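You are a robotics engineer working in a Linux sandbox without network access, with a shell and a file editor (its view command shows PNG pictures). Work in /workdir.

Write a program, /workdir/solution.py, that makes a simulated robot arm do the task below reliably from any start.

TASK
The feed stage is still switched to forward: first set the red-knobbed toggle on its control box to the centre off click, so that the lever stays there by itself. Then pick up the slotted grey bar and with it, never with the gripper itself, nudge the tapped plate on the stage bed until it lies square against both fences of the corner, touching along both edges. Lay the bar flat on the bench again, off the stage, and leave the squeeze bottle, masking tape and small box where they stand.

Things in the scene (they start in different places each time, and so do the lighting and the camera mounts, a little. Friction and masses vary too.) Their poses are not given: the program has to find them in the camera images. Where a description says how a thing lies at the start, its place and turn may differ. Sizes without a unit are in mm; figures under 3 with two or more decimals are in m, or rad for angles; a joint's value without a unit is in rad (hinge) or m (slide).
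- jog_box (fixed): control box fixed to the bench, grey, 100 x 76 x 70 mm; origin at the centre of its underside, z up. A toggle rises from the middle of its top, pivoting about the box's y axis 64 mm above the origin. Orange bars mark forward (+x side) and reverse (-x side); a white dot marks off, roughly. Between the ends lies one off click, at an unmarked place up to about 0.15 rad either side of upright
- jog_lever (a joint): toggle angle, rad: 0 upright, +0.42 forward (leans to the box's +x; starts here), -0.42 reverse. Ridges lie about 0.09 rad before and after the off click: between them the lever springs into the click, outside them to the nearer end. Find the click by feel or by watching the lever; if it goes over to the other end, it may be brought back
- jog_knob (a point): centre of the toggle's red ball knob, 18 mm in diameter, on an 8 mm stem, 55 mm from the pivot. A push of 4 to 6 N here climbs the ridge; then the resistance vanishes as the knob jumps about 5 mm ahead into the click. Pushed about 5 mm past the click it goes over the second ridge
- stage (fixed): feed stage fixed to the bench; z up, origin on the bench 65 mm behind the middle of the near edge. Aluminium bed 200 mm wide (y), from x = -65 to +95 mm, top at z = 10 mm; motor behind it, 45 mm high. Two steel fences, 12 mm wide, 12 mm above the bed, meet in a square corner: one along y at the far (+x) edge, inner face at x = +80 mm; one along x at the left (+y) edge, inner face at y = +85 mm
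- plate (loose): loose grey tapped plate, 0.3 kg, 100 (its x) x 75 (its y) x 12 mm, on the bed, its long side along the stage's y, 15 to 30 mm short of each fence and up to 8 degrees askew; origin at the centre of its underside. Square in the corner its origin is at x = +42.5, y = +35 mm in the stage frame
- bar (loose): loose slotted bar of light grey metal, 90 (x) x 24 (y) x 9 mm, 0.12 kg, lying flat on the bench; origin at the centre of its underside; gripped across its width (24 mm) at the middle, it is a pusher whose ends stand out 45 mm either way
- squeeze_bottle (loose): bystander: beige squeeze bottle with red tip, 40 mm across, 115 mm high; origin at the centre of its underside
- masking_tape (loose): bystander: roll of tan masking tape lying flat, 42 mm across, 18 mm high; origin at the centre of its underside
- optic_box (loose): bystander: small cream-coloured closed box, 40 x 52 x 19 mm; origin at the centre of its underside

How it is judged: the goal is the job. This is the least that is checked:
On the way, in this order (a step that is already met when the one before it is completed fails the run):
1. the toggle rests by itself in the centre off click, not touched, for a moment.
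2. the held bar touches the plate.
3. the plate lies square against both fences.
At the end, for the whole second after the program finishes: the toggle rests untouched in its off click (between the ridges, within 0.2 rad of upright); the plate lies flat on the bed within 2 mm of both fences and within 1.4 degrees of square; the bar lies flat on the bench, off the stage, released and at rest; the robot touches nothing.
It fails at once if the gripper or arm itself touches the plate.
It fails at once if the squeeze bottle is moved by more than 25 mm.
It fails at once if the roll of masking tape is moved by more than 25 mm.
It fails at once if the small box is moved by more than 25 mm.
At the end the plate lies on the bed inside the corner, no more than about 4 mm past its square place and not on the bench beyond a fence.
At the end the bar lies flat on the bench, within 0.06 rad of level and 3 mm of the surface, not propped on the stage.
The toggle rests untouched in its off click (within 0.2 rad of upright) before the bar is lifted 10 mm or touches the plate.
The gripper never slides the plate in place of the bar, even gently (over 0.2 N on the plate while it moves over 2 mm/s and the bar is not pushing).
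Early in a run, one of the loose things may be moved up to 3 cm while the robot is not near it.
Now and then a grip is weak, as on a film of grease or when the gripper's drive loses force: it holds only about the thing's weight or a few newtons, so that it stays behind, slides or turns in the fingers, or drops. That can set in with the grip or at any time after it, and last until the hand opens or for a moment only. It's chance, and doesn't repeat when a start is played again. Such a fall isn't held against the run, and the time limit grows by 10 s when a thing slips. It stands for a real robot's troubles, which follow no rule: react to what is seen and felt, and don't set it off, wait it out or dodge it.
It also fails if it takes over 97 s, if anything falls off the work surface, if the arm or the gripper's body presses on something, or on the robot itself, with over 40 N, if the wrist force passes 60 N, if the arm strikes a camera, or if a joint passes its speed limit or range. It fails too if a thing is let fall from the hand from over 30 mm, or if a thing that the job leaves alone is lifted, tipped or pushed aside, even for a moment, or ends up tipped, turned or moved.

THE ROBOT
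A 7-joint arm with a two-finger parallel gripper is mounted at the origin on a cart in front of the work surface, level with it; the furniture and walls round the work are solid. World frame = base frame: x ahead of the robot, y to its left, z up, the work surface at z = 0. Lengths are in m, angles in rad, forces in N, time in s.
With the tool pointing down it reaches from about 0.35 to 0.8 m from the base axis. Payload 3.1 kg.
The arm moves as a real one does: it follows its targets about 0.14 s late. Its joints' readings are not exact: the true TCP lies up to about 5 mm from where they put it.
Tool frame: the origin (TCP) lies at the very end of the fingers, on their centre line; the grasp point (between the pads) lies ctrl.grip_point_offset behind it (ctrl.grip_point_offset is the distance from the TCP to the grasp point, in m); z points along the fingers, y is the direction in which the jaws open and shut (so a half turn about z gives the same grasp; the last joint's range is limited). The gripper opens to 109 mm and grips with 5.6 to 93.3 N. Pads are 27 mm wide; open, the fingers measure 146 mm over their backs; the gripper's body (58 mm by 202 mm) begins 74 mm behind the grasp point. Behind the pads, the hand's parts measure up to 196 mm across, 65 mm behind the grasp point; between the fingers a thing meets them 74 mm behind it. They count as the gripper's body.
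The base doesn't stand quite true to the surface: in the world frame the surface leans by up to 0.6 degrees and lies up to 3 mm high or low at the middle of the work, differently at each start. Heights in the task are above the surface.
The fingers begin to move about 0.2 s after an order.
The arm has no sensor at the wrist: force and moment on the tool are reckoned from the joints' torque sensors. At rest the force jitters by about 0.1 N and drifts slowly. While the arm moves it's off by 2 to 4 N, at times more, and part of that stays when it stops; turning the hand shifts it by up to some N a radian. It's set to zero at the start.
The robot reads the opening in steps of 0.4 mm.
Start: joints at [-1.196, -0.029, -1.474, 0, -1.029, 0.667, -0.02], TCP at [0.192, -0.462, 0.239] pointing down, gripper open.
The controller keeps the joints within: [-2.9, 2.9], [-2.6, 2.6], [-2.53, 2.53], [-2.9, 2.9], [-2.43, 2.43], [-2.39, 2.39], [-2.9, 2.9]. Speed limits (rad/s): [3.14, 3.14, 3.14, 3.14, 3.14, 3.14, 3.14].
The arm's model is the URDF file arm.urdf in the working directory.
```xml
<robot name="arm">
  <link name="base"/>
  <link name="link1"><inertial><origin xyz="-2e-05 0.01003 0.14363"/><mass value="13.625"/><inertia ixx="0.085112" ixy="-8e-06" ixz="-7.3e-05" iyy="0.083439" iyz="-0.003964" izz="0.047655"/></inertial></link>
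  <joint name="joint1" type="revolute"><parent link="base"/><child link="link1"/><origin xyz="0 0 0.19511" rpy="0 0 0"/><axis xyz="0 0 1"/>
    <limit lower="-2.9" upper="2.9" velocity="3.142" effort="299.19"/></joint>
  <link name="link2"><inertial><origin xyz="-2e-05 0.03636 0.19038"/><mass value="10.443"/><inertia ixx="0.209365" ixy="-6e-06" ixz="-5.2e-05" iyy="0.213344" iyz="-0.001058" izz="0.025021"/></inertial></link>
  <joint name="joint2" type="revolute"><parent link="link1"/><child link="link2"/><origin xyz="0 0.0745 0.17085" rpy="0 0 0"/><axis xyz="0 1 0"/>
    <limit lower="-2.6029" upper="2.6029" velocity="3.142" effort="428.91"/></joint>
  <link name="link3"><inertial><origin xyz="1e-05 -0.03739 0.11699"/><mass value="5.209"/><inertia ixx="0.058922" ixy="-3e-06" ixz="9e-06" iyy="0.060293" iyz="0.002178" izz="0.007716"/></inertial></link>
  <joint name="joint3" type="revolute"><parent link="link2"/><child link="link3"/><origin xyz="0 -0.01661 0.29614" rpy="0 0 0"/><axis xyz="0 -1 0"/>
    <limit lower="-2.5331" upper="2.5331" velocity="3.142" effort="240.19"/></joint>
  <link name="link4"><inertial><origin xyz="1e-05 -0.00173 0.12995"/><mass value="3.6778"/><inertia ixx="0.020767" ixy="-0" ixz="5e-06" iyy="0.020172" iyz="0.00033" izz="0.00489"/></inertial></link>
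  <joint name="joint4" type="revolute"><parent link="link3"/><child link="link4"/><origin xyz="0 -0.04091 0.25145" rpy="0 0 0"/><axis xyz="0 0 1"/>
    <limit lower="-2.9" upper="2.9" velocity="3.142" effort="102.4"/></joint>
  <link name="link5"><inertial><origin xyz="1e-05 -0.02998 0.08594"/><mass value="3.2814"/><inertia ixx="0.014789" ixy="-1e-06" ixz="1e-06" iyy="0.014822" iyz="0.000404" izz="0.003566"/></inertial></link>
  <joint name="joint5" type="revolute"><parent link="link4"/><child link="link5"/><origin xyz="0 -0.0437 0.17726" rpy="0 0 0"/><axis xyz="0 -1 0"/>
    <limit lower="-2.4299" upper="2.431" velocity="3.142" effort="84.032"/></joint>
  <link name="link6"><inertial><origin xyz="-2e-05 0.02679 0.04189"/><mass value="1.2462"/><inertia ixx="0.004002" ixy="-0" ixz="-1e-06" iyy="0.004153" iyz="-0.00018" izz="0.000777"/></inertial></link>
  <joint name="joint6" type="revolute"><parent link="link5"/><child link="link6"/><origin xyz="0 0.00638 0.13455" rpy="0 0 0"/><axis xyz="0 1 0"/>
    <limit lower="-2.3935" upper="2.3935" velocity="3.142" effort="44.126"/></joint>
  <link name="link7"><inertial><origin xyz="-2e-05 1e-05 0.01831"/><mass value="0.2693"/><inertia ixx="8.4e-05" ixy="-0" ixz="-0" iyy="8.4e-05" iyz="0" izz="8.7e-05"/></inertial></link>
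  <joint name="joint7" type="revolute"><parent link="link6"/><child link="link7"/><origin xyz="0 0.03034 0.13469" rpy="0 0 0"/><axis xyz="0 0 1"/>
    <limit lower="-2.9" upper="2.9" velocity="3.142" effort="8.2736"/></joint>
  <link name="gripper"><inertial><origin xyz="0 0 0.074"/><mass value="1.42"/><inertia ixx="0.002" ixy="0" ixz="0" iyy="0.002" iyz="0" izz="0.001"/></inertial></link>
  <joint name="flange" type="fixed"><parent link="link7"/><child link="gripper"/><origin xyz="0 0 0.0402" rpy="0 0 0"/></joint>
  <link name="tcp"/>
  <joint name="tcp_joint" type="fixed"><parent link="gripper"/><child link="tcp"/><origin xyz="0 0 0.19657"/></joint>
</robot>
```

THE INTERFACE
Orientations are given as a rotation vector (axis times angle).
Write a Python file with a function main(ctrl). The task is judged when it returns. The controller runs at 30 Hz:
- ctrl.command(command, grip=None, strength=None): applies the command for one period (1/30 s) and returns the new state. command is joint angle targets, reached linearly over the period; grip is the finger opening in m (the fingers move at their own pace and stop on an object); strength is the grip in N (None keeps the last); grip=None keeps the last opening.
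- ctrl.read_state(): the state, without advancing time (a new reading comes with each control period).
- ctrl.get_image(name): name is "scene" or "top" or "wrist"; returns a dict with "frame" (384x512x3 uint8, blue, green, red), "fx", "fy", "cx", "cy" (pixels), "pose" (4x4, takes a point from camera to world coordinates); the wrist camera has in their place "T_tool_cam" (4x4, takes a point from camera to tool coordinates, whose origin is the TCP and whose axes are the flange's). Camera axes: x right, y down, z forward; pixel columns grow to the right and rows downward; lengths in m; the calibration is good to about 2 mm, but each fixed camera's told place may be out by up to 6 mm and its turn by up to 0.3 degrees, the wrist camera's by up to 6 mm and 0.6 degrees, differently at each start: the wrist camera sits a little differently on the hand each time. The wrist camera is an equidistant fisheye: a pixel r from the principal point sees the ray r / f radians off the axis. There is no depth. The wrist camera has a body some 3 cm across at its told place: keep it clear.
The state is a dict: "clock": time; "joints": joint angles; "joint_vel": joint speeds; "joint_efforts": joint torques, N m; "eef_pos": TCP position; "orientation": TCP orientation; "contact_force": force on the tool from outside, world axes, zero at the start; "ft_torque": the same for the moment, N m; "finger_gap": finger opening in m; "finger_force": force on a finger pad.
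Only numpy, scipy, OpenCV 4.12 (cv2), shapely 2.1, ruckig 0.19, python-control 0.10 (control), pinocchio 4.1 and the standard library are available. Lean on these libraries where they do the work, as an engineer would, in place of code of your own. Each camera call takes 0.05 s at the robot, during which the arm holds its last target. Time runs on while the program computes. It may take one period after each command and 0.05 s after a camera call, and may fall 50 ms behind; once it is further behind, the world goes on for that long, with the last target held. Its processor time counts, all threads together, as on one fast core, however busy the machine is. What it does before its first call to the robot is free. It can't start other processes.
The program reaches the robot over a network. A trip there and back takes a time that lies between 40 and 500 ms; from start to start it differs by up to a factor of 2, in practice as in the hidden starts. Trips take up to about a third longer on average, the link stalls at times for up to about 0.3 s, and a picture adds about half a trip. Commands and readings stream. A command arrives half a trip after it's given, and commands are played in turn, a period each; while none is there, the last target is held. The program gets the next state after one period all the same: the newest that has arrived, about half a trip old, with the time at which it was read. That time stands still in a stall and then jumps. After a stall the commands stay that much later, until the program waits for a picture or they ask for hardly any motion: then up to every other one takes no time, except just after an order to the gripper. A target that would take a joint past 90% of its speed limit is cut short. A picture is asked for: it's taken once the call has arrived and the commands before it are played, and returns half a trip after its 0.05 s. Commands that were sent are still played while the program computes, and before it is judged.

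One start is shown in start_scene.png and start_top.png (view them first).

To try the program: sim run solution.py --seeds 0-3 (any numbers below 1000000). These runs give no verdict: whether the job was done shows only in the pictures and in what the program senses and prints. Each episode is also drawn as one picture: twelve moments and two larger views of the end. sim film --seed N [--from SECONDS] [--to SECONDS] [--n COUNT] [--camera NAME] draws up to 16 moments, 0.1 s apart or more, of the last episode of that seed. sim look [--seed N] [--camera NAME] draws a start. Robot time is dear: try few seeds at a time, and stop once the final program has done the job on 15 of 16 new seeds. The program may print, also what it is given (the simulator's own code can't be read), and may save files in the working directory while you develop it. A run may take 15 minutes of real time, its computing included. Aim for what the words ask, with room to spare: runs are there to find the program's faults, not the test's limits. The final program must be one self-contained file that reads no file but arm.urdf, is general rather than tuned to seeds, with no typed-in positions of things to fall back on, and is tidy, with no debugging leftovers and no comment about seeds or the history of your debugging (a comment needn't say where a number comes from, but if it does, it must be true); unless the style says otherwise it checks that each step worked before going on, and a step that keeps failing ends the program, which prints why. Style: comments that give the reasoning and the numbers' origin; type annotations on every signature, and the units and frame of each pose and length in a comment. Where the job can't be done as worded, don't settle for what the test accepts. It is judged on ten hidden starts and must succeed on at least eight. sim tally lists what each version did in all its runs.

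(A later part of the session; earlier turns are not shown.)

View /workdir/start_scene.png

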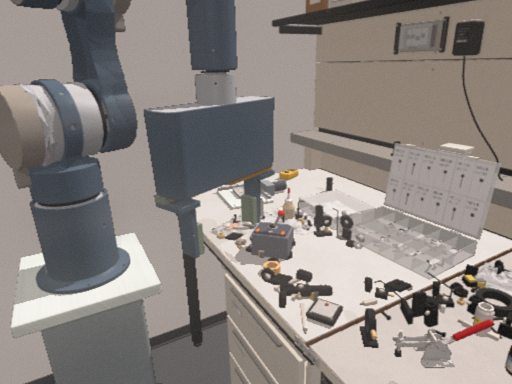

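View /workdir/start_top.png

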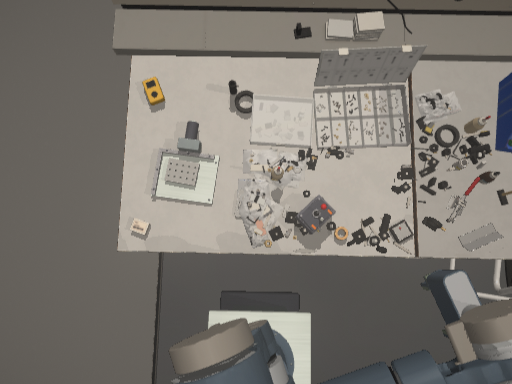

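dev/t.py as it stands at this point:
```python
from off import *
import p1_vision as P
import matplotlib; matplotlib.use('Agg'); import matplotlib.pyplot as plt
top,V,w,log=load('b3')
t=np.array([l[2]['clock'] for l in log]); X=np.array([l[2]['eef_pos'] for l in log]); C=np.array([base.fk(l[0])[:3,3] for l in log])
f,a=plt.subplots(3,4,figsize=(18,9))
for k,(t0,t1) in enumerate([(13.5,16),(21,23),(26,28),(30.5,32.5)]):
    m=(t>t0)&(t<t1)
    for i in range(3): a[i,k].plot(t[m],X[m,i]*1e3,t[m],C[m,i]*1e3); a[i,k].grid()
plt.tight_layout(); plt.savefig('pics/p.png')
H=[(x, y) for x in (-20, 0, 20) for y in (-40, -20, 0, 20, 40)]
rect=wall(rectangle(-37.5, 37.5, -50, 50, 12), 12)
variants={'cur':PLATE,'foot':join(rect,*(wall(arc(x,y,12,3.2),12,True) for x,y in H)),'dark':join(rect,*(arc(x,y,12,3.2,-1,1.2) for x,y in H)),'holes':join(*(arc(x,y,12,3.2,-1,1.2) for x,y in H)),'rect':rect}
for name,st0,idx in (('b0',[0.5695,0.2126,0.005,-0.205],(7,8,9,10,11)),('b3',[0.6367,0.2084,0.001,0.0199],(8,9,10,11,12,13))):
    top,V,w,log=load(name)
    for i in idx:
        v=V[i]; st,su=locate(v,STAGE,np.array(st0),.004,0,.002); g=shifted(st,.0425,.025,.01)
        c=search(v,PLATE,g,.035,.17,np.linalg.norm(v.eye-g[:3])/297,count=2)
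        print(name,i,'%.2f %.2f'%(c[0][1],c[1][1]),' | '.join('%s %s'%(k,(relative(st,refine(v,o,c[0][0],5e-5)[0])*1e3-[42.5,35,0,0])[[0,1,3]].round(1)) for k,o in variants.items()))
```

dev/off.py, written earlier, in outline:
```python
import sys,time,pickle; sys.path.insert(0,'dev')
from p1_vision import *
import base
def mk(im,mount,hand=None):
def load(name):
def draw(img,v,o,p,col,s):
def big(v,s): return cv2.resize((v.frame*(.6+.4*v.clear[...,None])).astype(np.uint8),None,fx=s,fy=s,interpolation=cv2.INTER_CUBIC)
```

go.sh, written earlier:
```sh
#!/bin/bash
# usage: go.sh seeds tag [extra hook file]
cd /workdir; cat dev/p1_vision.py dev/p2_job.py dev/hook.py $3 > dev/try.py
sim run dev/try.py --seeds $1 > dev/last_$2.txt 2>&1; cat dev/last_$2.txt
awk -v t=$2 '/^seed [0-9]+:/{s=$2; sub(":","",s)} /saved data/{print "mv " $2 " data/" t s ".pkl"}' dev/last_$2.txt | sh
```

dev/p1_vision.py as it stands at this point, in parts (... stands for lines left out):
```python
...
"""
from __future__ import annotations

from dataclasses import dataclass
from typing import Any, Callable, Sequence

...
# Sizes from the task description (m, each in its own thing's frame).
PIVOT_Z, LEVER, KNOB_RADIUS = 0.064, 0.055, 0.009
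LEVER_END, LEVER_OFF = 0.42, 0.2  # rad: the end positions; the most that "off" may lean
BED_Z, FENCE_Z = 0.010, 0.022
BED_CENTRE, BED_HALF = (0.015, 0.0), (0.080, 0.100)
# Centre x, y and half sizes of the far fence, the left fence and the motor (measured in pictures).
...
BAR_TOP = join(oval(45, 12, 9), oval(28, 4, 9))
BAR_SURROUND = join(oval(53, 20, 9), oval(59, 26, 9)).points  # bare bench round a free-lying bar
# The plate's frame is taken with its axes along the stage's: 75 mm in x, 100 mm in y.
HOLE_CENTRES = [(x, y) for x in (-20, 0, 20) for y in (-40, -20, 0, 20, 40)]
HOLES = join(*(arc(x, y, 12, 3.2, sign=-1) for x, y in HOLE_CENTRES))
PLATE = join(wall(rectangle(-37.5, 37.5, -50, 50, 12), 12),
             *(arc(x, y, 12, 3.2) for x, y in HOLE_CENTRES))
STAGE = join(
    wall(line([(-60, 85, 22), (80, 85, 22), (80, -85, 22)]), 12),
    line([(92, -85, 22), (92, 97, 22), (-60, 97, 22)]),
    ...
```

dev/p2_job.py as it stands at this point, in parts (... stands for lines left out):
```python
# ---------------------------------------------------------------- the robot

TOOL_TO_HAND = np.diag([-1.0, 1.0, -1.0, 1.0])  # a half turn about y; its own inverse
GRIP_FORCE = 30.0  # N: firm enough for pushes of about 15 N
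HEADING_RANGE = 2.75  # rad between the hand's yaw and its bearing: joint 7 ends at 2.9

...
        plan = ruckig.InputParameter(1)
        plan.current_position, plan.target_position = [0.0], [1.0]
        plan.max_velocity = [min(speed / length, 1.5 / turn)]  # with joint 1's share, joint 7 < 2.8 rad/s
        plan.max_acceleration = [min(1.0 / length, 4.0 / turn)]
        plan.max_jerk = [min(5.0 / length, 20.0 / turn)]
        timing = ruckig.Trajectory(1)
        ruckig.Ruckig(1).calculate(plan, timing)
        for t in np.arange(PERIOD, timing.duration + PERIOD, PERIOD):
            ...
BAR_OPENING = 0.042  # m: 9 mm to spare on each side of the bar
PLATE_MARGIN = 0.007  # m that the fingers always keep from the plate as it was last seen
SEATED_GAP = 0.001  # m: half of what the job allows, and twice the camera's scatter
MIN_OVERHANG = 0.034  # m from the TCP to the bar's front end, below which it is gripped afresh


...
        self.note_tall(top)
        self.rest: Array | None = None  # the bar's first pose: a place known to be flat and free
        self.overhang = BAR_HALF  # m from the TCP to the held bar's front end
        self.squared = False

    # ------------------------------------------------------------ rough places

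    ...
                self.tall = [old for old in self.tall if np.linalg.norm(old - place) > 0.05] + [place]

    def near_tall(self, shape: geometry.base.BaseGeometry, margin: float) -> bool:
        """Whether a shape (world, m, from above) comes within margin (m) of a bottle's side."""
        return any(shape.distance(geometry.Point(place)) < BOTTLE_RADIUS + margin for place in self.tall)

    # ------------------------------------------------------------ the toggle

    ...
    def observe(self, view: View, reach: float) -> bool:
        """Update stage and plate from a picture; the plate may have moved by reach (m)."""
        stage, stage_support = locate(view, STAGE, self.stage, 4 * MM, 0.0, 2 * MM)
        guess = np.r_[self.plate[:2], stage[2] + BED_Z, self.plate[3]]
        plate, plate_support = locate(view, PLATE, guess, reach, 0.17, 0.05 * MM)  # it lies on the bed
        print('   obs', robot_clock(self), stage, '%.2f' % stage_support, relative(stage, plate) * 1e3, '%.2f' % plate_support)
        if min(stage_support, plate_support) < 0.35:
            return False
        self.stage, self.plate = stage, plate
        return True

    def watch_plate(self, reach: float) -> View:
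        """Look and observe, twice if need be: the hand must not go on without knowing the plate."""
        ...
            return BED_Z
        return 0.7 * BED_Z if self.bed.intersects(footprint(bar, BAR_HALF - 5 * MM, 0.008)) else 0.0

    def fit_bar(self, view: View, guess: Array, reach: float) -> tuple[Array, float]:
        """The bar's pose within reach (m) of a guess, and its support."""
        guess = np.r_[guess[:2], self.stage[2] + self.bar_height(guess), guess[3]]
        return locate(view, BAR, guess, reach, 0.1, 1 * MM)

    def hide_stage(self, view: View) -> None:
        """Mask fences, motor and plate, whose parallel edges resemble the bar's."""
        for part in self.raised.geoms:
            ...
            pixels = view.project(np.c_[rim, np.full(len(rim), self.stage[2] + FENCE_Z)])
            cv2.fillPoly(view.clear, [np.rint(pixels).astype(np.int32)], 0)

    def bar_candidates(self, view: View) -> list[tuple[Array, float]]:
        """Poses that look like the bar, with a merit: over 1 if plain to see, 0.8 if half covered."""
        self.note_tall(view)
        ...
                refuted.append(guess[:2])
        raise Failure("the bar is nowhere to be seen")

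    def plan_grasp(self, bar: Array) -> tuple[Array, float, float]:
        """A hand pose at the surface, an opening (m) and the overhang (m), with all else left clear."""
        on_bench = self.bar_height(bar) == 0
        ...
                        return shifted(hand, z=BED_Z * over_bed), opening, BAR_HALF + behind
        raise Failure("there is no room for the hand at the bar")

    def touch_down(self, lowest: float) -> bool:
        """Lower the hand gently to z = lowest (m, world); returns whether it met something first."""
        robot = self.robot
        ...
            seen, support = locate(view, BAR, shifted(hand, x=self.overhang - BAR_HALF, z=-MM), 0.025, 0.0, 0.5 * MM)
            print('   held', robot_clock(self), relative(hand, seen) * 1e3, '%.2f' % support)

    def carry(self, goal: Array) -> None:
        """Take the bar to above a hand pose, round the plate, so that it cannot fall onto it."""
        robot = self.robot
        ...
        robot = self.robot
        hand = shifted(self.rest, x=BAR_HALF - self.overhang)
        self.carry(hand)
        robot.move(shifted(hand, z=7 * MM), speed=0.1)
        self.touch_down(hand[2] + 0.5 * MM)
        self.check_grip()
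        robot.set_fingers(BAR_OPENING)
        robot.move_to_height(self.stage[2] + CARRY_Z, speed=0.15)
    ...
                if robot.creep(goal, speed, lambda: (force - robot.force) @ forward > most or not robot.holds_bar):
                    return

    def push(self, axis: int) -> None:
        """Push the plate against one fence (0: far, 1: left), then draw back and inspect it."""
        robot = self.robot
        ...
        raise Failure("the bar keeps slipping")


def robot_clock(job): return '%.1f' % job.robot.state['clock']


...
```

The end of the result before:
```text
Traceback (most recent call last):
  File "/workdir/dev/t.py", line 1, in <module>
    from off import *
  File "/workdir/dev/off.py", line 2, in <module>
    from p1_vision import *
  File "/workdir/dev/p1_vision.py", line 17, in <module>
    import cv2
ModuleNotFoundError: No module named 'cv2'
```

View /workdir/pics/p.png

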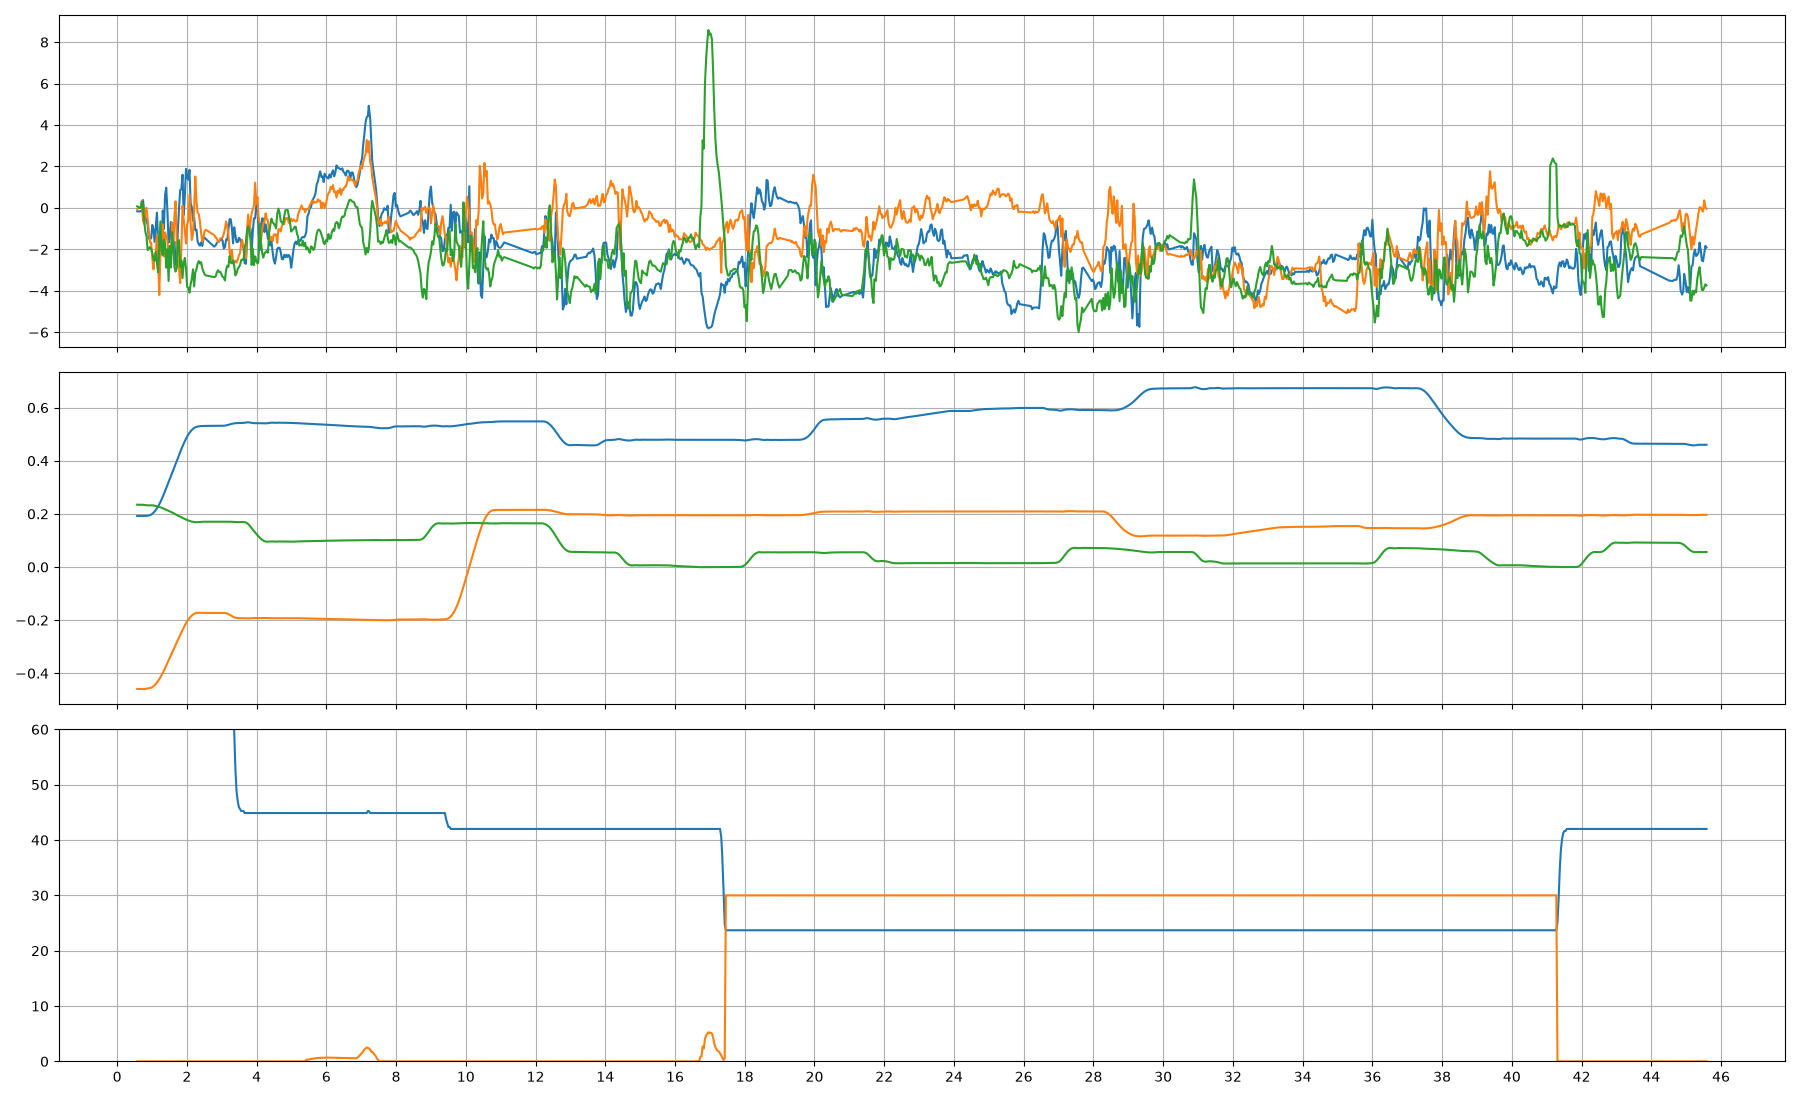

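```bash
cd /workdir; python dev/t.py
```

View /workdir/pics/p.png

```text
b0 7 0.62 0.29 cur [ -0.3 -18.    0.3] | foot [ -0.2 -18.    0.2] | dark [ -0.1 -18.    0.1] | holes [  0.  -18.1  -1. ] | rect [ -0.3 -17.8   0.7]
b0 8 0.54 0.26 cur [ -0.8 -17.7  -1. ] | foot [ -0.8 -17.8   0.9] | dark [ -0.6 -17.9  -0.2] | holes [ -0.3 -17.8  -0.2] | rect [ -0.9 -17.7  -0. ]
b0 9 0.60 0.31 cur [ -0.5 -16.7  -3. ] | foot [ -0.5 -16.8  -2.1] | dark [ -0.3 -17.   -2.7] | holes [ -0.1 -17.1   0.7] | rect [ -0.7 -16.6   0.1]
b0 10 0.64 0.31 cur [-0.7 -0.1 -0.4] | foot [-0.7 -0.1 -0.6] | dark [-0.6  0.  -0.6] | holes [-0.4  0.2  0.7] | rect [-0.8 -0.3  0.8]
b0 11 0.59 0.28 cur [-0.9  0.7 -1.8] | foot [-0.9  0.6 -1.2] | dark [-0.8  0.  -1.8] | holes [-0.5  0.2  0.5] | rect [-1.1  1.2  0.6]
b3 8 0.55 0.31 cur [ -0.3 -22.8  -2. ] | foot [ -0.2 -22.8  -1.6] | dark [ -0.2 -22.9  -1.4] | holes [ -0.1 -22.9  -1. ] | rect [ -0.3 -22.8  -2.3]
b3 9 0.44 0.27 cur [ -0.5 -23.   -1.5] | foot [ -0.5 -23.1  -0.7] | dark [ -0.4 -23.1  -1.7] | holes [ -0.2 -23.1  -0.8] | rect [ -0.7 -22.3   2.1]
b3 10 0.50 0.27 cur [ -0.5 -22.3   3.2] | foot [ -0.4 -22.4   3.1] | dark [ -0.5 -22.5   1.5] | holes [ -0.5 -22.6   0.6] | rect [ -0.6 -22.    5.3]
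b3 11 0.56 0.28 cur [-0.7 -1.1 -2.4] | foot [-0.7 -1.1 -1.8] | dark [-0.6 -1.1 -2.6] | holes [-0.5 -1.  -2. ] | rect [-0.8 -1.1 -1. ]
b3 12 0.55 0.27 cur [-0.6 -0.1 -1.4] | foot [-0.6 -0.1 -1.5] | dark [-0.5  0.1 -1.8] | holes [-0.3  0.2 -0.7] | rect [-0.7 -0.2  0. ]
b3 13 0.49 0.26 cur [-0.3  0.1  9.2] | foot [-0.4  0.   7.1] | dark [-0.6 -0.2 -0.4] | holes [-0.4  0.   0.3] | rect [ 0.7  1.2 -0.6]
```

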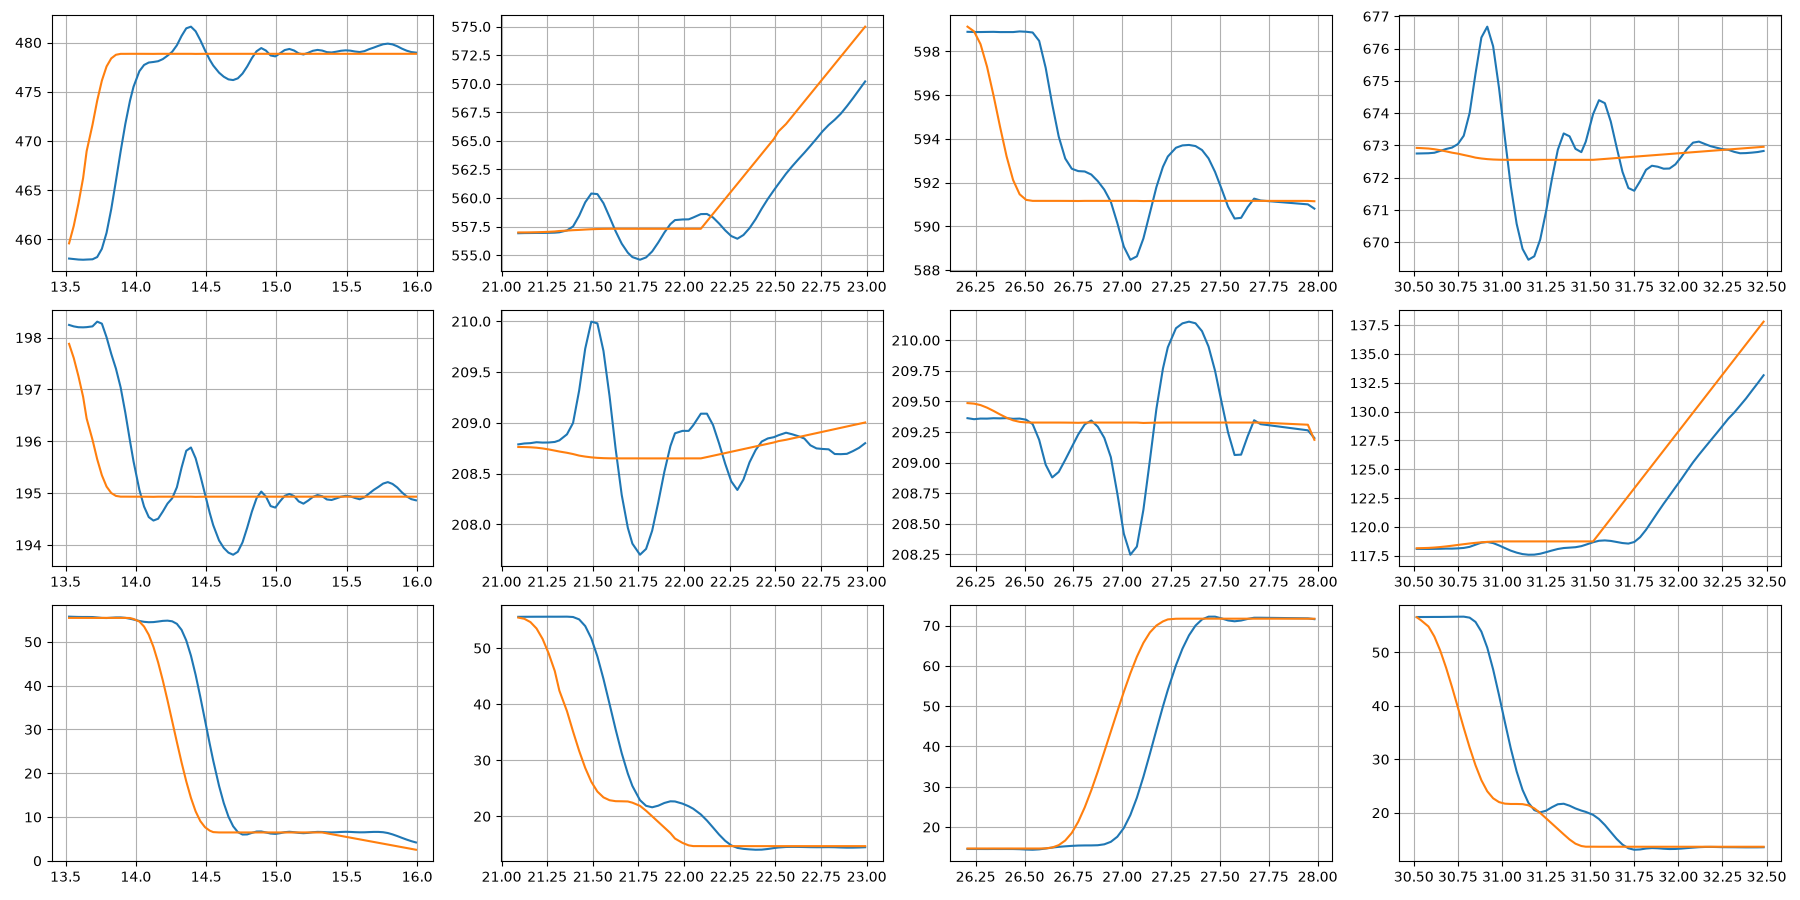

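```bash
cd /workdir; python - <<'E'
s=open('dev/p1_vision.py').read()
a=s.index("HOLE_CENTRES ="); b=s.index("STAGE = join(")
s=s[:a]+'''HOLES = join(*(arc(x, y, 12, 3.2, -1, 1.2) for x in (-20, 0, 20) for y in (-40, -20, 0, 20, 40)))
PLATE = join(HOLES, wall(rectangle(-37.5, 37.5, -50, 50, 12), 12))
'''+s[b:]
open('dev/p1_vision.py','w').write(s)

s=open('dev/p2_job.py').read()
def rep(a,b):
    global s
    assert s.count(a)==1,a
    s=s.replace(a,b)
def between(a,b,new):
    global s
    i=s.index(a); j=s.index(b,i); s=s[:i]+new+s[j:]
rep("GRIP_FORCE = 30.0  # N: firm enough for pushes of about 15 N","GRIP_FORCE = 25.0  # N: ample for pushes of 10 N, yet the bar gives way before the wrist's 60 N")
rep("""        plan.max_acceleration = [min(1.0 / length, 4.0 / turn)]
        plan.max_jerk = [min(5.0 / length, 20.0 / turn)]
""","""        # The arm strays 4 mm from its path per m/s^2, so the slow moves near things are gentle too.
        plan.max_acceleration = [min(2.2 * speed / length, 4.0 / turn)]
        plan.max_jerk = [5 * plan.max_acceleration[0]]
""")
rep("""        return any(shape.distance(geometry.Point(place)) < BOTTLE_RADIUS + margin for place in self.tall)
""","""        things = [geometry.Point(place).buffer(BOTTLE_RADIUS) for place in self.tall]
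        return any(shape.distance(thing) <= margin for thing in things + [footprint(self.box, *BOX_HALF)])
""")
rep("comes within margin (m) of a bottle's side.","comes within margin (m) of the bottle or the box.")
rep("""        guess = np.r_[self.plate[:2], stage[2] + BED_Z, self.plate[3]]
        plate, plate_support = locate(view, PLATE, guess, reach, 0.17, 0.05 * MM)  # it lies on the bed
""","""        guess = np.r_[self.plate[:2], stage[2] + BED_Z, self.plate[3]]
        plate, plate_support = locate(view, PLATE, guess, reach, 0.17, 0.05 * MM)  # it lies on the bed
        plate, _ = refine(view, HOLES, plate, 0.05 * MM)  # shadows and the fences blur its outer edges
""")
rep("""        self.stage, self.plate = stage, plate
""","""        self.stage, self.plate = stage, plate
        self.note_tall(view)
""")
rep("        self.squared = False\n","")
between("    def fit_bar(","    def hide_stage(","")
between("    def bar_candidates(","    def plan_grasp(",'''    def bar_candidates(self, view: View, centre: Array, reach: float) -> list[tuple[Array, float]]:
        """Bar-like poses within reach (m) of a place (world x, y), best first, each with a merit.

        In practice pictures the merit was over 1 for a bar in plain sight, about 0.8 for one half
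        covered by clutter, and under 0.7 for anything else.
        """
        self.note_tall(view)
        self.hide_stage(view)
        cell = 1.2 * (view.eye[2] - self.stage[2]) / view.focal[0]
        candidates = []
        for guess, score in search(view, BAR_TOP, np.r_[centre, self.stage[2], 0.0], reach, np.pi / 2, cell,
                                   BAR_SURROUND, count=int(3 + 60 * reach)):
            if 0.33 < np.hypot(*guess[:2]) < 0.82:  # within the arm's reach
                guess[2] += self.bar_height(guess)
                pose, support = locate(view, BAR, guess, 8 * MM, 0.1, 1 * MM)
                candidates.append((pose, support + score))
        return sorted(candidates, key=lambda candidate: -candidate[1])

    def inspect_bar(self, guess: Array) -> tuple[Array | None, View]:
        """Hover with a supposed bar just ahead of the fingers; returns its pose, if seen, and the view."""
        robot = self.robot
        heading = self.stage[3] + np.pi / 4  # of the bar's two ends, the one nearer to both pushes
        heading += wrap(guess[3] - heading, np.pi)
        hand = shifted(np.r_[guess[:2], self.stage[2] + CARRY_Z, heading], x=-0.02)
        if self.near_tall(geometry.MultiPoint([robot.target[:2], hand[:2]]).convex_hull, 0.055):
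            robot.move_to_height(self.stage[2] + TRAVEL_Z)
            robot.move(np.r_[hand[:2], robot.target[2], heading])
            if self.near_tall(footprint(hand, PAD_HALF, 0.04), 0.015):
                hand[2] = robot.target[2]
        robot.move(hand, speed=0.3)
        view = robot.look()
        bar, merit = next(iter(self.bar_candidates(view, guess[:2], 0.04)), (None, 0.0))
        print('   close', robot_clock(self), bar, '%.2f' % merit)
        return (bar if merit > 0.6 else None), view

    def find_bar(self, view: View) -> Array:
        """Search a picture, then the bench from the stage outward; confirm the bar from close by."""
        robot = self.robot
        front = np.maximum(to_world(self.stage, [-0.19, -0.03, 0])[:2], [0.36, -np.inf])
        tiles = [np.array([x, y]) for x in (0.40, 0.60) for y in (-0.3, 0.0, 0.3)]  # the arm's reach
        places = [None, front] + sorted(tiles, key=lambda tile: np.linalg.norm(tile - front))
        candidates: list[tuple[Array, float]] = []
        refuted: list[Array] = []
        for count, place in enumerate(places):
            if robot.state["clock"] > LAST_SEARCH:
                break
            if place is not None:
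                robot.move_to_height(self.stage[2] + TRAVEL_Z)
                robot.move(np.r_[place, robot.target[2], 0.0])
                view = robot.look()
            centre = to_world(robot.target, [0.03, 0, 0])[:2]  # the middle of what the hand leaves in view
            candidates += self.bar_candidates(view, centre, 0.7 * (view.eye[2] - self.stage[2]))
            fresh = [candidate for candidate in candidates
                     if all(np.linalg.norm(candidate[0][:2] - wrong) > 0.02 for wrong in refuted)]
            guess, merit = max(fresh, key=lambda candidate: candidate[1], default=(None, 0.0))
            print('   cand', robot_clock(self), guess, '%.2f' % merit)
            if merit > max(0.9 - 0.2 * count, 0.55):  # a doubtful one waits for more pictures
                bar, _ = self.inspect_bar(guess)
                if bar is not None:
                    return bar
                refuted.append(guess[:2])
        raise Failure("the bar is nowhere to be seen")

    def refind_bar(self) -> Array:
        """The bar's pose after it has left the hand, looking first where that happened."""
        self.robot.opening = BAR_OPENING
        bar, view = self.inspect_bar(shifted(self.robot.last_held, x=self.overhang - BAR_HALF))
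        return self.find_bar(view) if bar is None else bar

''')
between("    def touch_down(","    def carry(",'''    def lower(self, z: float, speed: float) -> bool:
        """Lower the hand to z (m, world) at a speed (m/s); returns whether it met something first."""
        robot = self.robot
        robot.settle()
        force, open_hand = robot.force[2], robot.opening > 0

        def touched() -> bool:
            return robot.force[2] - force > 6 or (open_hand and robot.state["finger_force"] > 0.3)

        return robot.creep(np.r_[robot.target[:2], z, robot.target[3]], speed, touched)

    def pick_up(self, bar: Array) -> None:
        """Grip the bar across its middle, with the fingertips 1 mm above what it lies on."""
        robot = self.robot
        hand, robot.opening, self.overhang = self.plan_grasp(bar)
        robot.move(np.r_[hand[:2], robot.target[2], hand[3]], speed=0.2)
        robot.move(shifted(hand, z=6 * MM), speed=0.12)
        if not self.lower(hand[2] - 12 * MM, TOUCH_SPEED):
            raise Failure("the fingers find no surface under the bar")
        surface = robot.pose[2]
        print('   touch', robot_clock(self), (surface - hand[2]) * 1e3)
        robot.move_to_height(surface + 1 * MM, speed=0.1)
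        robot.set_fingers(0.0)
        if self.rest is None and robot.holds_bar and abs(surface - self.stage[2]) < 6 * MM:
            self.rest = self.off_the_bed(np.r_[bar[:2], surface, hand[3]])
        robot.last_held = shifted(hand)
        robot.move_to_height(self.stage[2] + CARRY_Z, speed=0.12)
        if self.rest is None:
            robot.set_fingers(BAR_OPENING) if not robot.holds_bar else None
        self.check_grip(robot.look())
        if 0 < self.bar_height(bar) < BED_Z:
            raise Slip("the bar was leaning on the bed and is held aslant")

    def check_grip(self, view: View | None = None) -> None:
        """Raise Slip unless the bar is between the pads and stands out far enough ahead."""
        if not self.robot.holds_bar:
            raise Slip("the bar is not in the hand")
        if view is not None:
            hand = self.robot.pose
            believed = shifted(hand, x=self.overhang - BAR_HALF, z=-MM)
            seen, support = locate(view, BAR, believed, 0.025, 0.0, 0.5 * MM)
            print('   held', robot_clock(self), relative(hand, seen) * 1e3, '%.2f %.2f' % (support, refine(view, BAR, believed, 0.5 * MM)[1]))
            # In the hand's shadow the bar's end is faint: only a clearly better fit overrules.
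            if support > refine(view, BAR, believed, 0.5 * MM)[1] + 0.1:
                self.overhang = BAR_HALF + relative(hand, seen)[0]
            if self.overhang < MIN_OVERHANG:
                raise Slip("the bar has slid back in the fingers")

''')
rep("""        if self.rest is None and robot.holds_bar and abs(surface - self.stage[2]) < 6 * MM:
            self.rest = self.off_the_bed(np.r_[bar[:2], surface, hand[3]])
        robot.last_held = shifted(hand)
        robot.move_to_height(self.stage[2] + CARRY_Z, speed=0.12)
        if self.rest is None:
            robot.set_fingers(BAR_OPENING) if not robot.holds_bar else None
""","""        robot.last_held = hand
        if self.rest is None and robot.holds_bar:
            self.rest = np.r_[bar[:2], surface, hand[3]]
            away = to_local(self.stage, bar[:3]) * [1, 1, 0] @ rot_z(self.stage[3]).T
            while footprint(self.rest, BAR_HALF, BAR_WIDTH / 2).distance(self.bed) < 8 * MM:
                self.rest[:3] += MM * away / np.linalg.norm(away)  # leave room to lay it down
        robot.move_to_height(self.stage[2] + CARRY_Z, speed=0.12)
""")
rep("""        robot.move(shifted(hand, z=7 * MM), speed=0.1)
        self.touch_down(hand[2] + 0.5 * MM)
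""","""        if self.lower(hand[2] + 5 * MM, LOWER_SPEED):  # an end hangs low: ease off and go on gently
            robot.move_to_height(robot.pose[2] + 3 * MM, speed=0.1)
        self.lower(hand[2] + 0.5 * MM, TOUCH_SPEED)
""")
between("    def push(self","def robot_clock",'''    def drive(self, axis: int, slope: float) -> None:
        """Stroke by stroke, with a look after each, bring the plate up to a fence."""
        for _ in range(4):
            self.stroke(axis, slope)
            view = self.watch_plate(0.03)
            ahead, across = relative(self.push_frame(axis), self.robot.pose)[:2]
            # The plate lies at the bar's tip now, which tells whether the bar has slid back.
            self.overhang = min(self.plate_face(axis, across, MM) - ahead, self.overhang + 4 * MM)
            print('   stroke', axis, self.gaps() * 1e3, 'overhang %.1f' % (self.overhang * 1e3))
            if self.gaps()[axis] < SEATED_GAP:
                return
            self.check_grip()
            if self.overhang < MIN_OVERHANG:
                raise Slip("the bar has slid back in the fingers")

    def push(self, axis: int) -> None:
        """Push the plate against one fence (0: far, 1: left), then draw back and inspect it."""
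        robot = self.robot
        self.carry(self.plan_push(axis)[0])
        self.check_grip(self.watch_plate(0.035))
        hand, slope = self.plan_push(axis)
        if self.near_tall(footprint(hand, *BODY_HALF), 0.0):
            raise Failure("the bottle stands where the hand must be to push")
        robot.move(np.r_[hand[:2], robot.target[2], hand[3]], speed=0.2)
        try:
            if self.lower(hand[2], LOWER_SPEED):
                robot.move_to_height(robot.pose[2] + 2 * MM, speed=0.1)
                raise Slip("the bar hangs low in the fingers")
            self.drive(axis, slope)
        finally:
            if robot.holds_bar:  # leave the plate before rising; empty fingers could drag a fallen bar
                robot.move(shifted(robot.target, x=-8 * MM), speed=0.1)
            robot.move_to_height(self.stage[2] + CARRY_Z + 0.015, speed=0.15)
        self.watch_plate(8 * MM)  # from up here both fences are in view

    def square_plate(self) -> None:
        """Push toward the fences in turn, the far one first, until the plate touches both."""
        for _ in range(4):
            gaps = self.gaps()
            print('   gaps', gaps * 1e3)
            if gaps.max() >= SEATED_GAP:
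                self.push(0 if gaps[0] > min(gaps[1], 4 * MM) else 1)
        if self.gaps().max() >= SEATED_GAP:
            raise Failure(f"the plate stays {self.gaps().max() / MM:.1f} mm from a fence")

    # ------------------------------------------------------------ the whole

    def put_away(self) -> None:
        """Lay the bar down if it is still held; should it fall on the way, it is sought afterwards."""
        if self.robot.opening == 0 and self.robot.holds_bar:
            with contextlib.suppress(Slip):
                self.lay_down()

    def run(self) -> None:
        self.switch_off()
        bar = self.find_bar(self.survey())
        for _ in range(5):
            try:
                self.pick_up(bar)
                self.square_plate()
            except Slip as slip:
                print(f"{slip}: it will be gripped afresh")
            finally:
                self.put_away()
            bar = self.refind_bar()
            if self.gaps().max() < SEATED_GAP and self.bar_height(bar) == 0:
                far, left = self.gaps() / MM
                print(f"done: the plate is {far:.1f} and {left:.1f} mm from the fences, the bar on the bench")
                return
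        raise Failure("the bar keeps slipping")


''')
rep("MIN_OVERHANG = 0.034","""# The arm gives 1 mm per 9 N and takes 0.3 s to stop, so touching at this speed presses under 20 N.
TOUCH_SPEED = 0.006  # m/s
LOWER_SPEED = 0.035  # m/s, with the bar, where no contact is expected
LAST_SEARCH = 88.0  # s: a search begun later would end after the 97 s allowed
MIN_OVERHANG = 0.034""")
rep("""            view = self.watch_plate(0.03)
            ahead""","""            self.watch_plate(0.03)
            ahead""")
open('dev/p2_job.py','w').write(s)
s=open('dev/p1_vision.py').read()
rep("from dataclasses","import contextlib\nfrom dataclasses")
rep("BED_Z, FENCE_Z =","BOX_HALF = (0.050, 0.038)\nBED_Z, FENCE_Z =")
open('dev/p1_vision.py','w').write(s)
E
cat > dev/t.py <<'E'
from off import *
for name in ('a1','a12','a20','a24','a25'):
    top,V,w,log=load(name)
    for i in (0,1,5,6):
        m=FLIP@w[i]['T_tool_cam']; p,su=locate(mk(w[i],m,np.eye(4)),fingers(w[i]['st']['finger_gap']),np.zeros(4),.009,0,.006); print(name,i,(p*1e3).round(1),round(su,2),end=' | ')
    print()
E
python dev/t.py; dev/go.sh 1,5,12,20 c
```

```text
a1 0 [-3.4  4.1  1.2  4.6] 0.92 | a1 1 [-3.4  4.1  1.6  4. ] 0.85 | a1 5 [-3.6  4.1  1.4  3.7] 0.93 | a1 6 [-3.5  4.1  1.4  3.3] 0.95 | 
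a12 0 [ 0.8  0.6  4.3 -0.3] 0.94 | a12 1 [0.7 0.6 4.3 0. ] 0.95 | a12 5 [ 0.7  0.6  4.3 -1.9] 0.97 | a12 6 [ 0.7  0.5  4.2 -2.2] 0.97 | 
a20 0 [-0.9 -0.2  2.8  0.7] 0.8 | a20 1 [-1.  -0.2  2.8  2.2] 0.9 | a20 5 [-1.1 -0.2  2.9  1.9] 0.95 | a20 6 [-1.  -0.2  2.8  2.2] 0.94 | 
a24 0 [ 3.5  4.7 -1.5  5.4] 0.9 | a24 1 [ 3.4  4.7 -1.5  4.7] 0.92 | a24 5 [ 3.5  4.6 -1.5  3.4] 0.93 | a24 6 [ 3.5  4.6 -1.6  3.4] 0.93 | 
a25 0 [-3.5  3.8  0.9  6.2] 0.84 | a25 1 [-3.7  4.   1.   6.6] 0.94 | a25 5 [-3.7  3.7  0.6  1.1] 0.95 | a25 6 [-3.6  3.8  0.7  2.6] 0.95 | 
seed 1: ran (48.73 s, 2.05 s of it while the program computed)
  peaks (forces smoothed over 0.04 s; joint_speed as a share of its limit): {'wrist_N': 9.83, 'joint_speed': 0.54}
  printed:
    toggle off at +0.10 rad
       obs 11.5 [ 0.6356  0.1805 -0.0006  0.1679] 0.81 [ 17.0638  10.802   10.0138 -25.3984] 0.68
       cand 11.5 [ 0.5293  0.0806 -0.0003  1.4028] 0.88
       cand 13.9 [ 0.5293  0.0806 -0.0003  1.4028] 0.88
       close 16.3 [0.5312 0.0815 0.0012 1.4012] 0.78
       touch 19.3 2.3089911942624357
       held 21.9 [-0.6244  0.3852 -0.5223 -6.1518] 0.76 0.77
       gaps [26.706  25.1503]
       obs 23.9 [ 0.6358  0.1813 -0.0003  0.1682] 0.76 [ 17.1362  10.9514  10.06   -23.6247] 0.64
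       held 23.9 [-0.6758  0.0063 -0.686  -4.438 ] 0.71 0.72
       obs 27.9 [0.6356 0.1814 0.0003 0.1683] 0.74 [40.3384 11.1821 10.0828  0.032 ] 0.77
       stroke 0 [ 2.1632 23.8191] overhang 44.5
       obs 29.2 [0.6354 0.1814 0.0002 0.1681] 0.72 [42.6986 11.1432 10.0597  0.6372] 0.73
       stroke 0 [-0.1667 23.8807] overhang 44.5
       obs 31.4 [0.6353 0.1811 0.0001 0.1679] 0.74 [42.6011 11.0796 10.0285  1.8384] 0.69
       gaps [-0.0092 23.9893]
       obs 33.8 [ 0.6359  0.1814 -0.0004  0.1701] 0.66 [42.6779 11.3703 10.0255  0.2265] 0.57
       held 33.8 [-0.6964  0.2764 -0.9874 -2.37  ] 0.68 0.68
       obs 38.1 [0.6353 0.1817 0.0006 0.1691] 0.62 [42.8566 34.8601  9.9773 -0.4963] 0.62
       stroke 1 [-0.3318  0.1585] overhang 44.5
       obs 40.4 [0.6354 0.1812 0.0002 0.1672] 0.69 [42.6596 34.9713 10.0019  2.1192] 0.64
       gaps [-0.0536  0.1082]
       gaps [-0.0536  0.1082]
       close 47.2 [0.531  0.0821 0.0011 1.4   ] 0.86
    done: the plate is -0.1 and 0.1 mm from the fences, the bar on the bench
    saved data/run_6245754366.pkl
seed 5: ran (48.46 s, 1.99 s of it while the program computed)
  peaks (forces smoothed over 0.04 s; joint_speed as a share of its limit): {'wrist_N': 9.95, 'joint_speed': 0.65}
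  printed:
    toggle off at +0.16 rad
       obs 10.9 [ 0.5488  0.1145  0.001  -0.0982] 0.71 [  13.0544   10.3294   10.018  -130.0642] 0.51
       cand 10.9 [ 0.3828 -0.116   0.0014 -0.2547] 0.72
       cand 13.4 [0.3662 0.3254 0.001  0.5741] 1.42
       close 15.7 [0.3651 0.3266 0.0012 0.5741] 1.11
       touch 18.6 2.6020910342330623
       held 21.0 [ 0.4724  0.144  -1.0264  8.815 ] 0.78 0.80
       gaps [35.9305 29.5342]
       obs 22.8 [ 0.5494  0.1155  0.001  -0.0942] 0.63 [  12.3266   10.2482   10.0548 -129.5115] 0.63
       held 22.8 [ -1.0384   0.014   -1.1339 -21.1721] 0.60 0.61
       obs 26.4 [ 0.5482  0.1157  0.0019 -0.0962] 0.60 [32.5886 11.7464 10.0387 13.3238] 0.73
       stroke 0 [10.5776 23.7533] overhang 45.8
       obs 28.2 [ 0.548   0.1158  0.002  -0.0958] 0.61 [42.5874 11.8325 10.0014 -0.4861] 0.74
       stroke 0 [-0.0631 23.1857] overhang 45.7
       obs 30.4 [ 0.5481  0.1153  0.0023 -0.0961] 0.63 [42.5028 11.742  10.0057 -0.9149] 0.69
       gaps [ 0.0429 23.2923]
       obs 32.6 [ 0.5489  0.1158  0.0002 -0.0946] 0.53 [42.3004 12.1829 10.0227 -1.4918] 0.70
       held 32.6 [ 2.3462  0.343  -0.7842 -2.0445] 0.68 0.80
       obs 37.2 [ 0.5486  0.1169  0.0005 -0.0989] 0.61 [42.2245 34.7846 10.0722  2.4245] 0.70
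       stroke 1 [0.3968 0.3063] overhang 46.0
       obs 39.4 [ 0.5484  0.1161  0.001  -0.098 ] 0.65 [42.3931 34.9256 10.0153  3.4576] 0.66
       gaps [0.2798 0.204 ]
       gaps [0.2798 0.204 ]
       close 47.0 [0.3647 0.3251 0.0025 0.5555] 1.04
    done: the plate is 0.3 and 0.2 mm from the fences, the bar on the bench
    saved data/run_6246449067.pkl
seed 12: ran (48.37 s, 1.82 s of it while the program computed)
  peaks (forces smoothed over 0.04 s; joint_speed as a share of its limit): {'wrist_N': 11.95, 'joint_speed': 0.58}
  printed:
    toggle off at -0.07 rad
       obs 12.0 [ 0.6359  0.2502  0.0024 -0.142 ] 0.83 [  17.5334    8.0685   10.024  -109.9693] 0.53
       cand 12.0 [0.4614 0.0967 0.0022 1.2   ] 1.21
       close 14.6 [0.4615 0.0964 0.0024 1.2057] 0.85
       touch 18.0 0.12701369492008072
       held 20.4 [-0.2112  0.5241 -1.0955  4.9573] 0.75 0.71
       gaps [30.454 31.047]
       obs 22.7 [ 0.6358  0.2505  0.0024 -0.1393] 0.79 [  17.1732    8.1546   10.0649 -107.6291] 0.67
       held 22.7 [ 1.5498  0.639  -0.9007 -9.8914] 0.60 0.71
       obs 26.3 [ 0.6354  0.2508  0.0028 -0.1388] 0.73 [36.9405  9.7721 10.0763 12.716 ] 0.71
       stroke 0 [ 6.1953 25.7048] overhang 45.1
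       obs 27.9 [ 0.6354  0.2508  0.0028 -0.1395] 0.65 [42.2279  9.8181 10.0415 -0.1404] 0.71
       stroke 0 [ 0.2791 25.1872] overhang 44.9
       obs 30.0 [ 0.6356  0.2507  0.0028 -0.1404] 0.71 [42.1438  9.778  10.0193 -1.585 ] 0.61
       gaps [ 0.4355 25.2815]
       obs 32.2 [ 0.6359  0.2508  0.0016 -0.1418] 0.74 [42.0758  9.9965 10.0278  6.9037] 0.66
       held 32.2 [-0.2184  0.5769 -0.7903 -9.3094] 0.77 0.82
       obs 36.4 [ 0.6359  0.2515  0.0021 -0.1415] 0.66 [41.959  33.5203 10.0383  4.3117] 0.69
       stroke 1 [0.7565 1.6414] overhang 45.0
       obs 37.5 [ 0.6359  0.2514  0.002  -0.141 ] 0.68 [41.9569 34.9541 10.0401  3.2834] 0.69
       stroke 1 [0.7073 0.169 ] overhang 44.9
       obs 39.7 [ 0.6356  0.2509  0.0022 -0.14  ] 0.67 [42.081  34.8244 10.0287  4.659 ] 0.59
       gaps [0.652  0.3503]
       gaps [0.652  0.3503]
       close 46.9 [0.4607 0.0969 0.0023 1.2131] 0.95
    done: the plate is 0.7 and 0.4 mm from the fences, the bar on the bench
    saved data/run_6244668299.pkl
seed 20: ran (48.9 s, 1.73 s of it while the program computed)
  peaks (forces smoothed over 0.04 s; joint_speed as a share of its limit): {'wrist_N': 9.81, 'joint_speed': 0.67}
  printed:
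    toggle off at -0.11 rad
       obs 12.6 [0.5687 0.2394 0.0008 0.0011] 0.84 [ 18.3182   5.9935  10.0043 135.5728] 0.93
       cand 12.6 [ 0.446   0.279   0.0005 -0.7189] 1.36
       close 14.9 [ 0.4466  0.2801  0.     -0.7189] 1.34
       touch 18.3 -0.10336653054206625
       held 20.8 [ 0.254   0.1934 -1.1048  6.128 ] 0.78 0.77
       gaps [30.9397 34.075 ]
       obs 22.5 [0.5693 0.24   0.0013 0.0006] 0.85 [ 18.2216   5.9346   9.9953 136.6699] 0.91
       held 22.5 [ 0.0907  0.1085 -1.0994 -0.4212] 0.80 0.80
       obs 26.0 [0.5692 0.2405 0.0018 0.0019] 0.80 [36.8372  4.5811  9.9986 -9.3109] 0.86
       stroke 0 [ 6.1284 30.768 ] overhang 45.7
       obs 27.6 [0.5692 0.2405 0.0019 0.0018] 0.72 [42.2511  4.6519 10.0372  0.0537] 0.79
       stroke 0 [ 0.2516 30.3501] overhang 45.5
       obs 29.8 [0.569  0.2402 0.0016 0.0024] 0.79 [42.2201  4.606  10.0175 -1.8465] 0.88
       gaps [ 0.3722 30.4633]
       obs 31.9 [0.5698 0.2398 0.0008 0.0025] 0.68 [42.0556  5.0342 10.034  -2.1024] 0.62
       held 31.9 [ 0.2785 -0.1348 -1.03    7.9595] 0.82 0.83
       obs 35.7 [0.5695 0.2404 0.0013 0.0033] 0.62 [42.315  29.8272 10.0394  1.8112] 0.59
       stroke 1 [0.2755 5.2407] overhang 45.9
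       obs 37.3 [0.5696 0.2405 0.0009 0.0026] 0.62 [42.2553 35.286  10.0545  2.0431] 0.55
       stroke 1 [ 0.3468 -0.2094] overhang 45.8
       obs 39.5 [0.5694 0.2396 0.0011 0.0019] 0.68 [42.2251 35.3756 10.0446  1.4927] 0.60
       gaps [ 0.3495 -0.3196]
       gaps [ 0.3495 -0.3196]
       close 47.4 [ 0.4455  0.2805  0.     -0.7189] 1.32
    done: the plate is 0.3 and -0.3 mm from the fences, the bar on the bench
    saved data/run_6245011600.pkl
seed 1 drawn, picture: /workdir/pics/film_13_1.png
seed 5 drawn, picture: /workdir/pics/film_13_5.png
seed 12 drawn, picture: /workdir/pics/film_13_12.png
seed 20 drawn, picture: /workdir/pics/film_13_20.png
4 run
```

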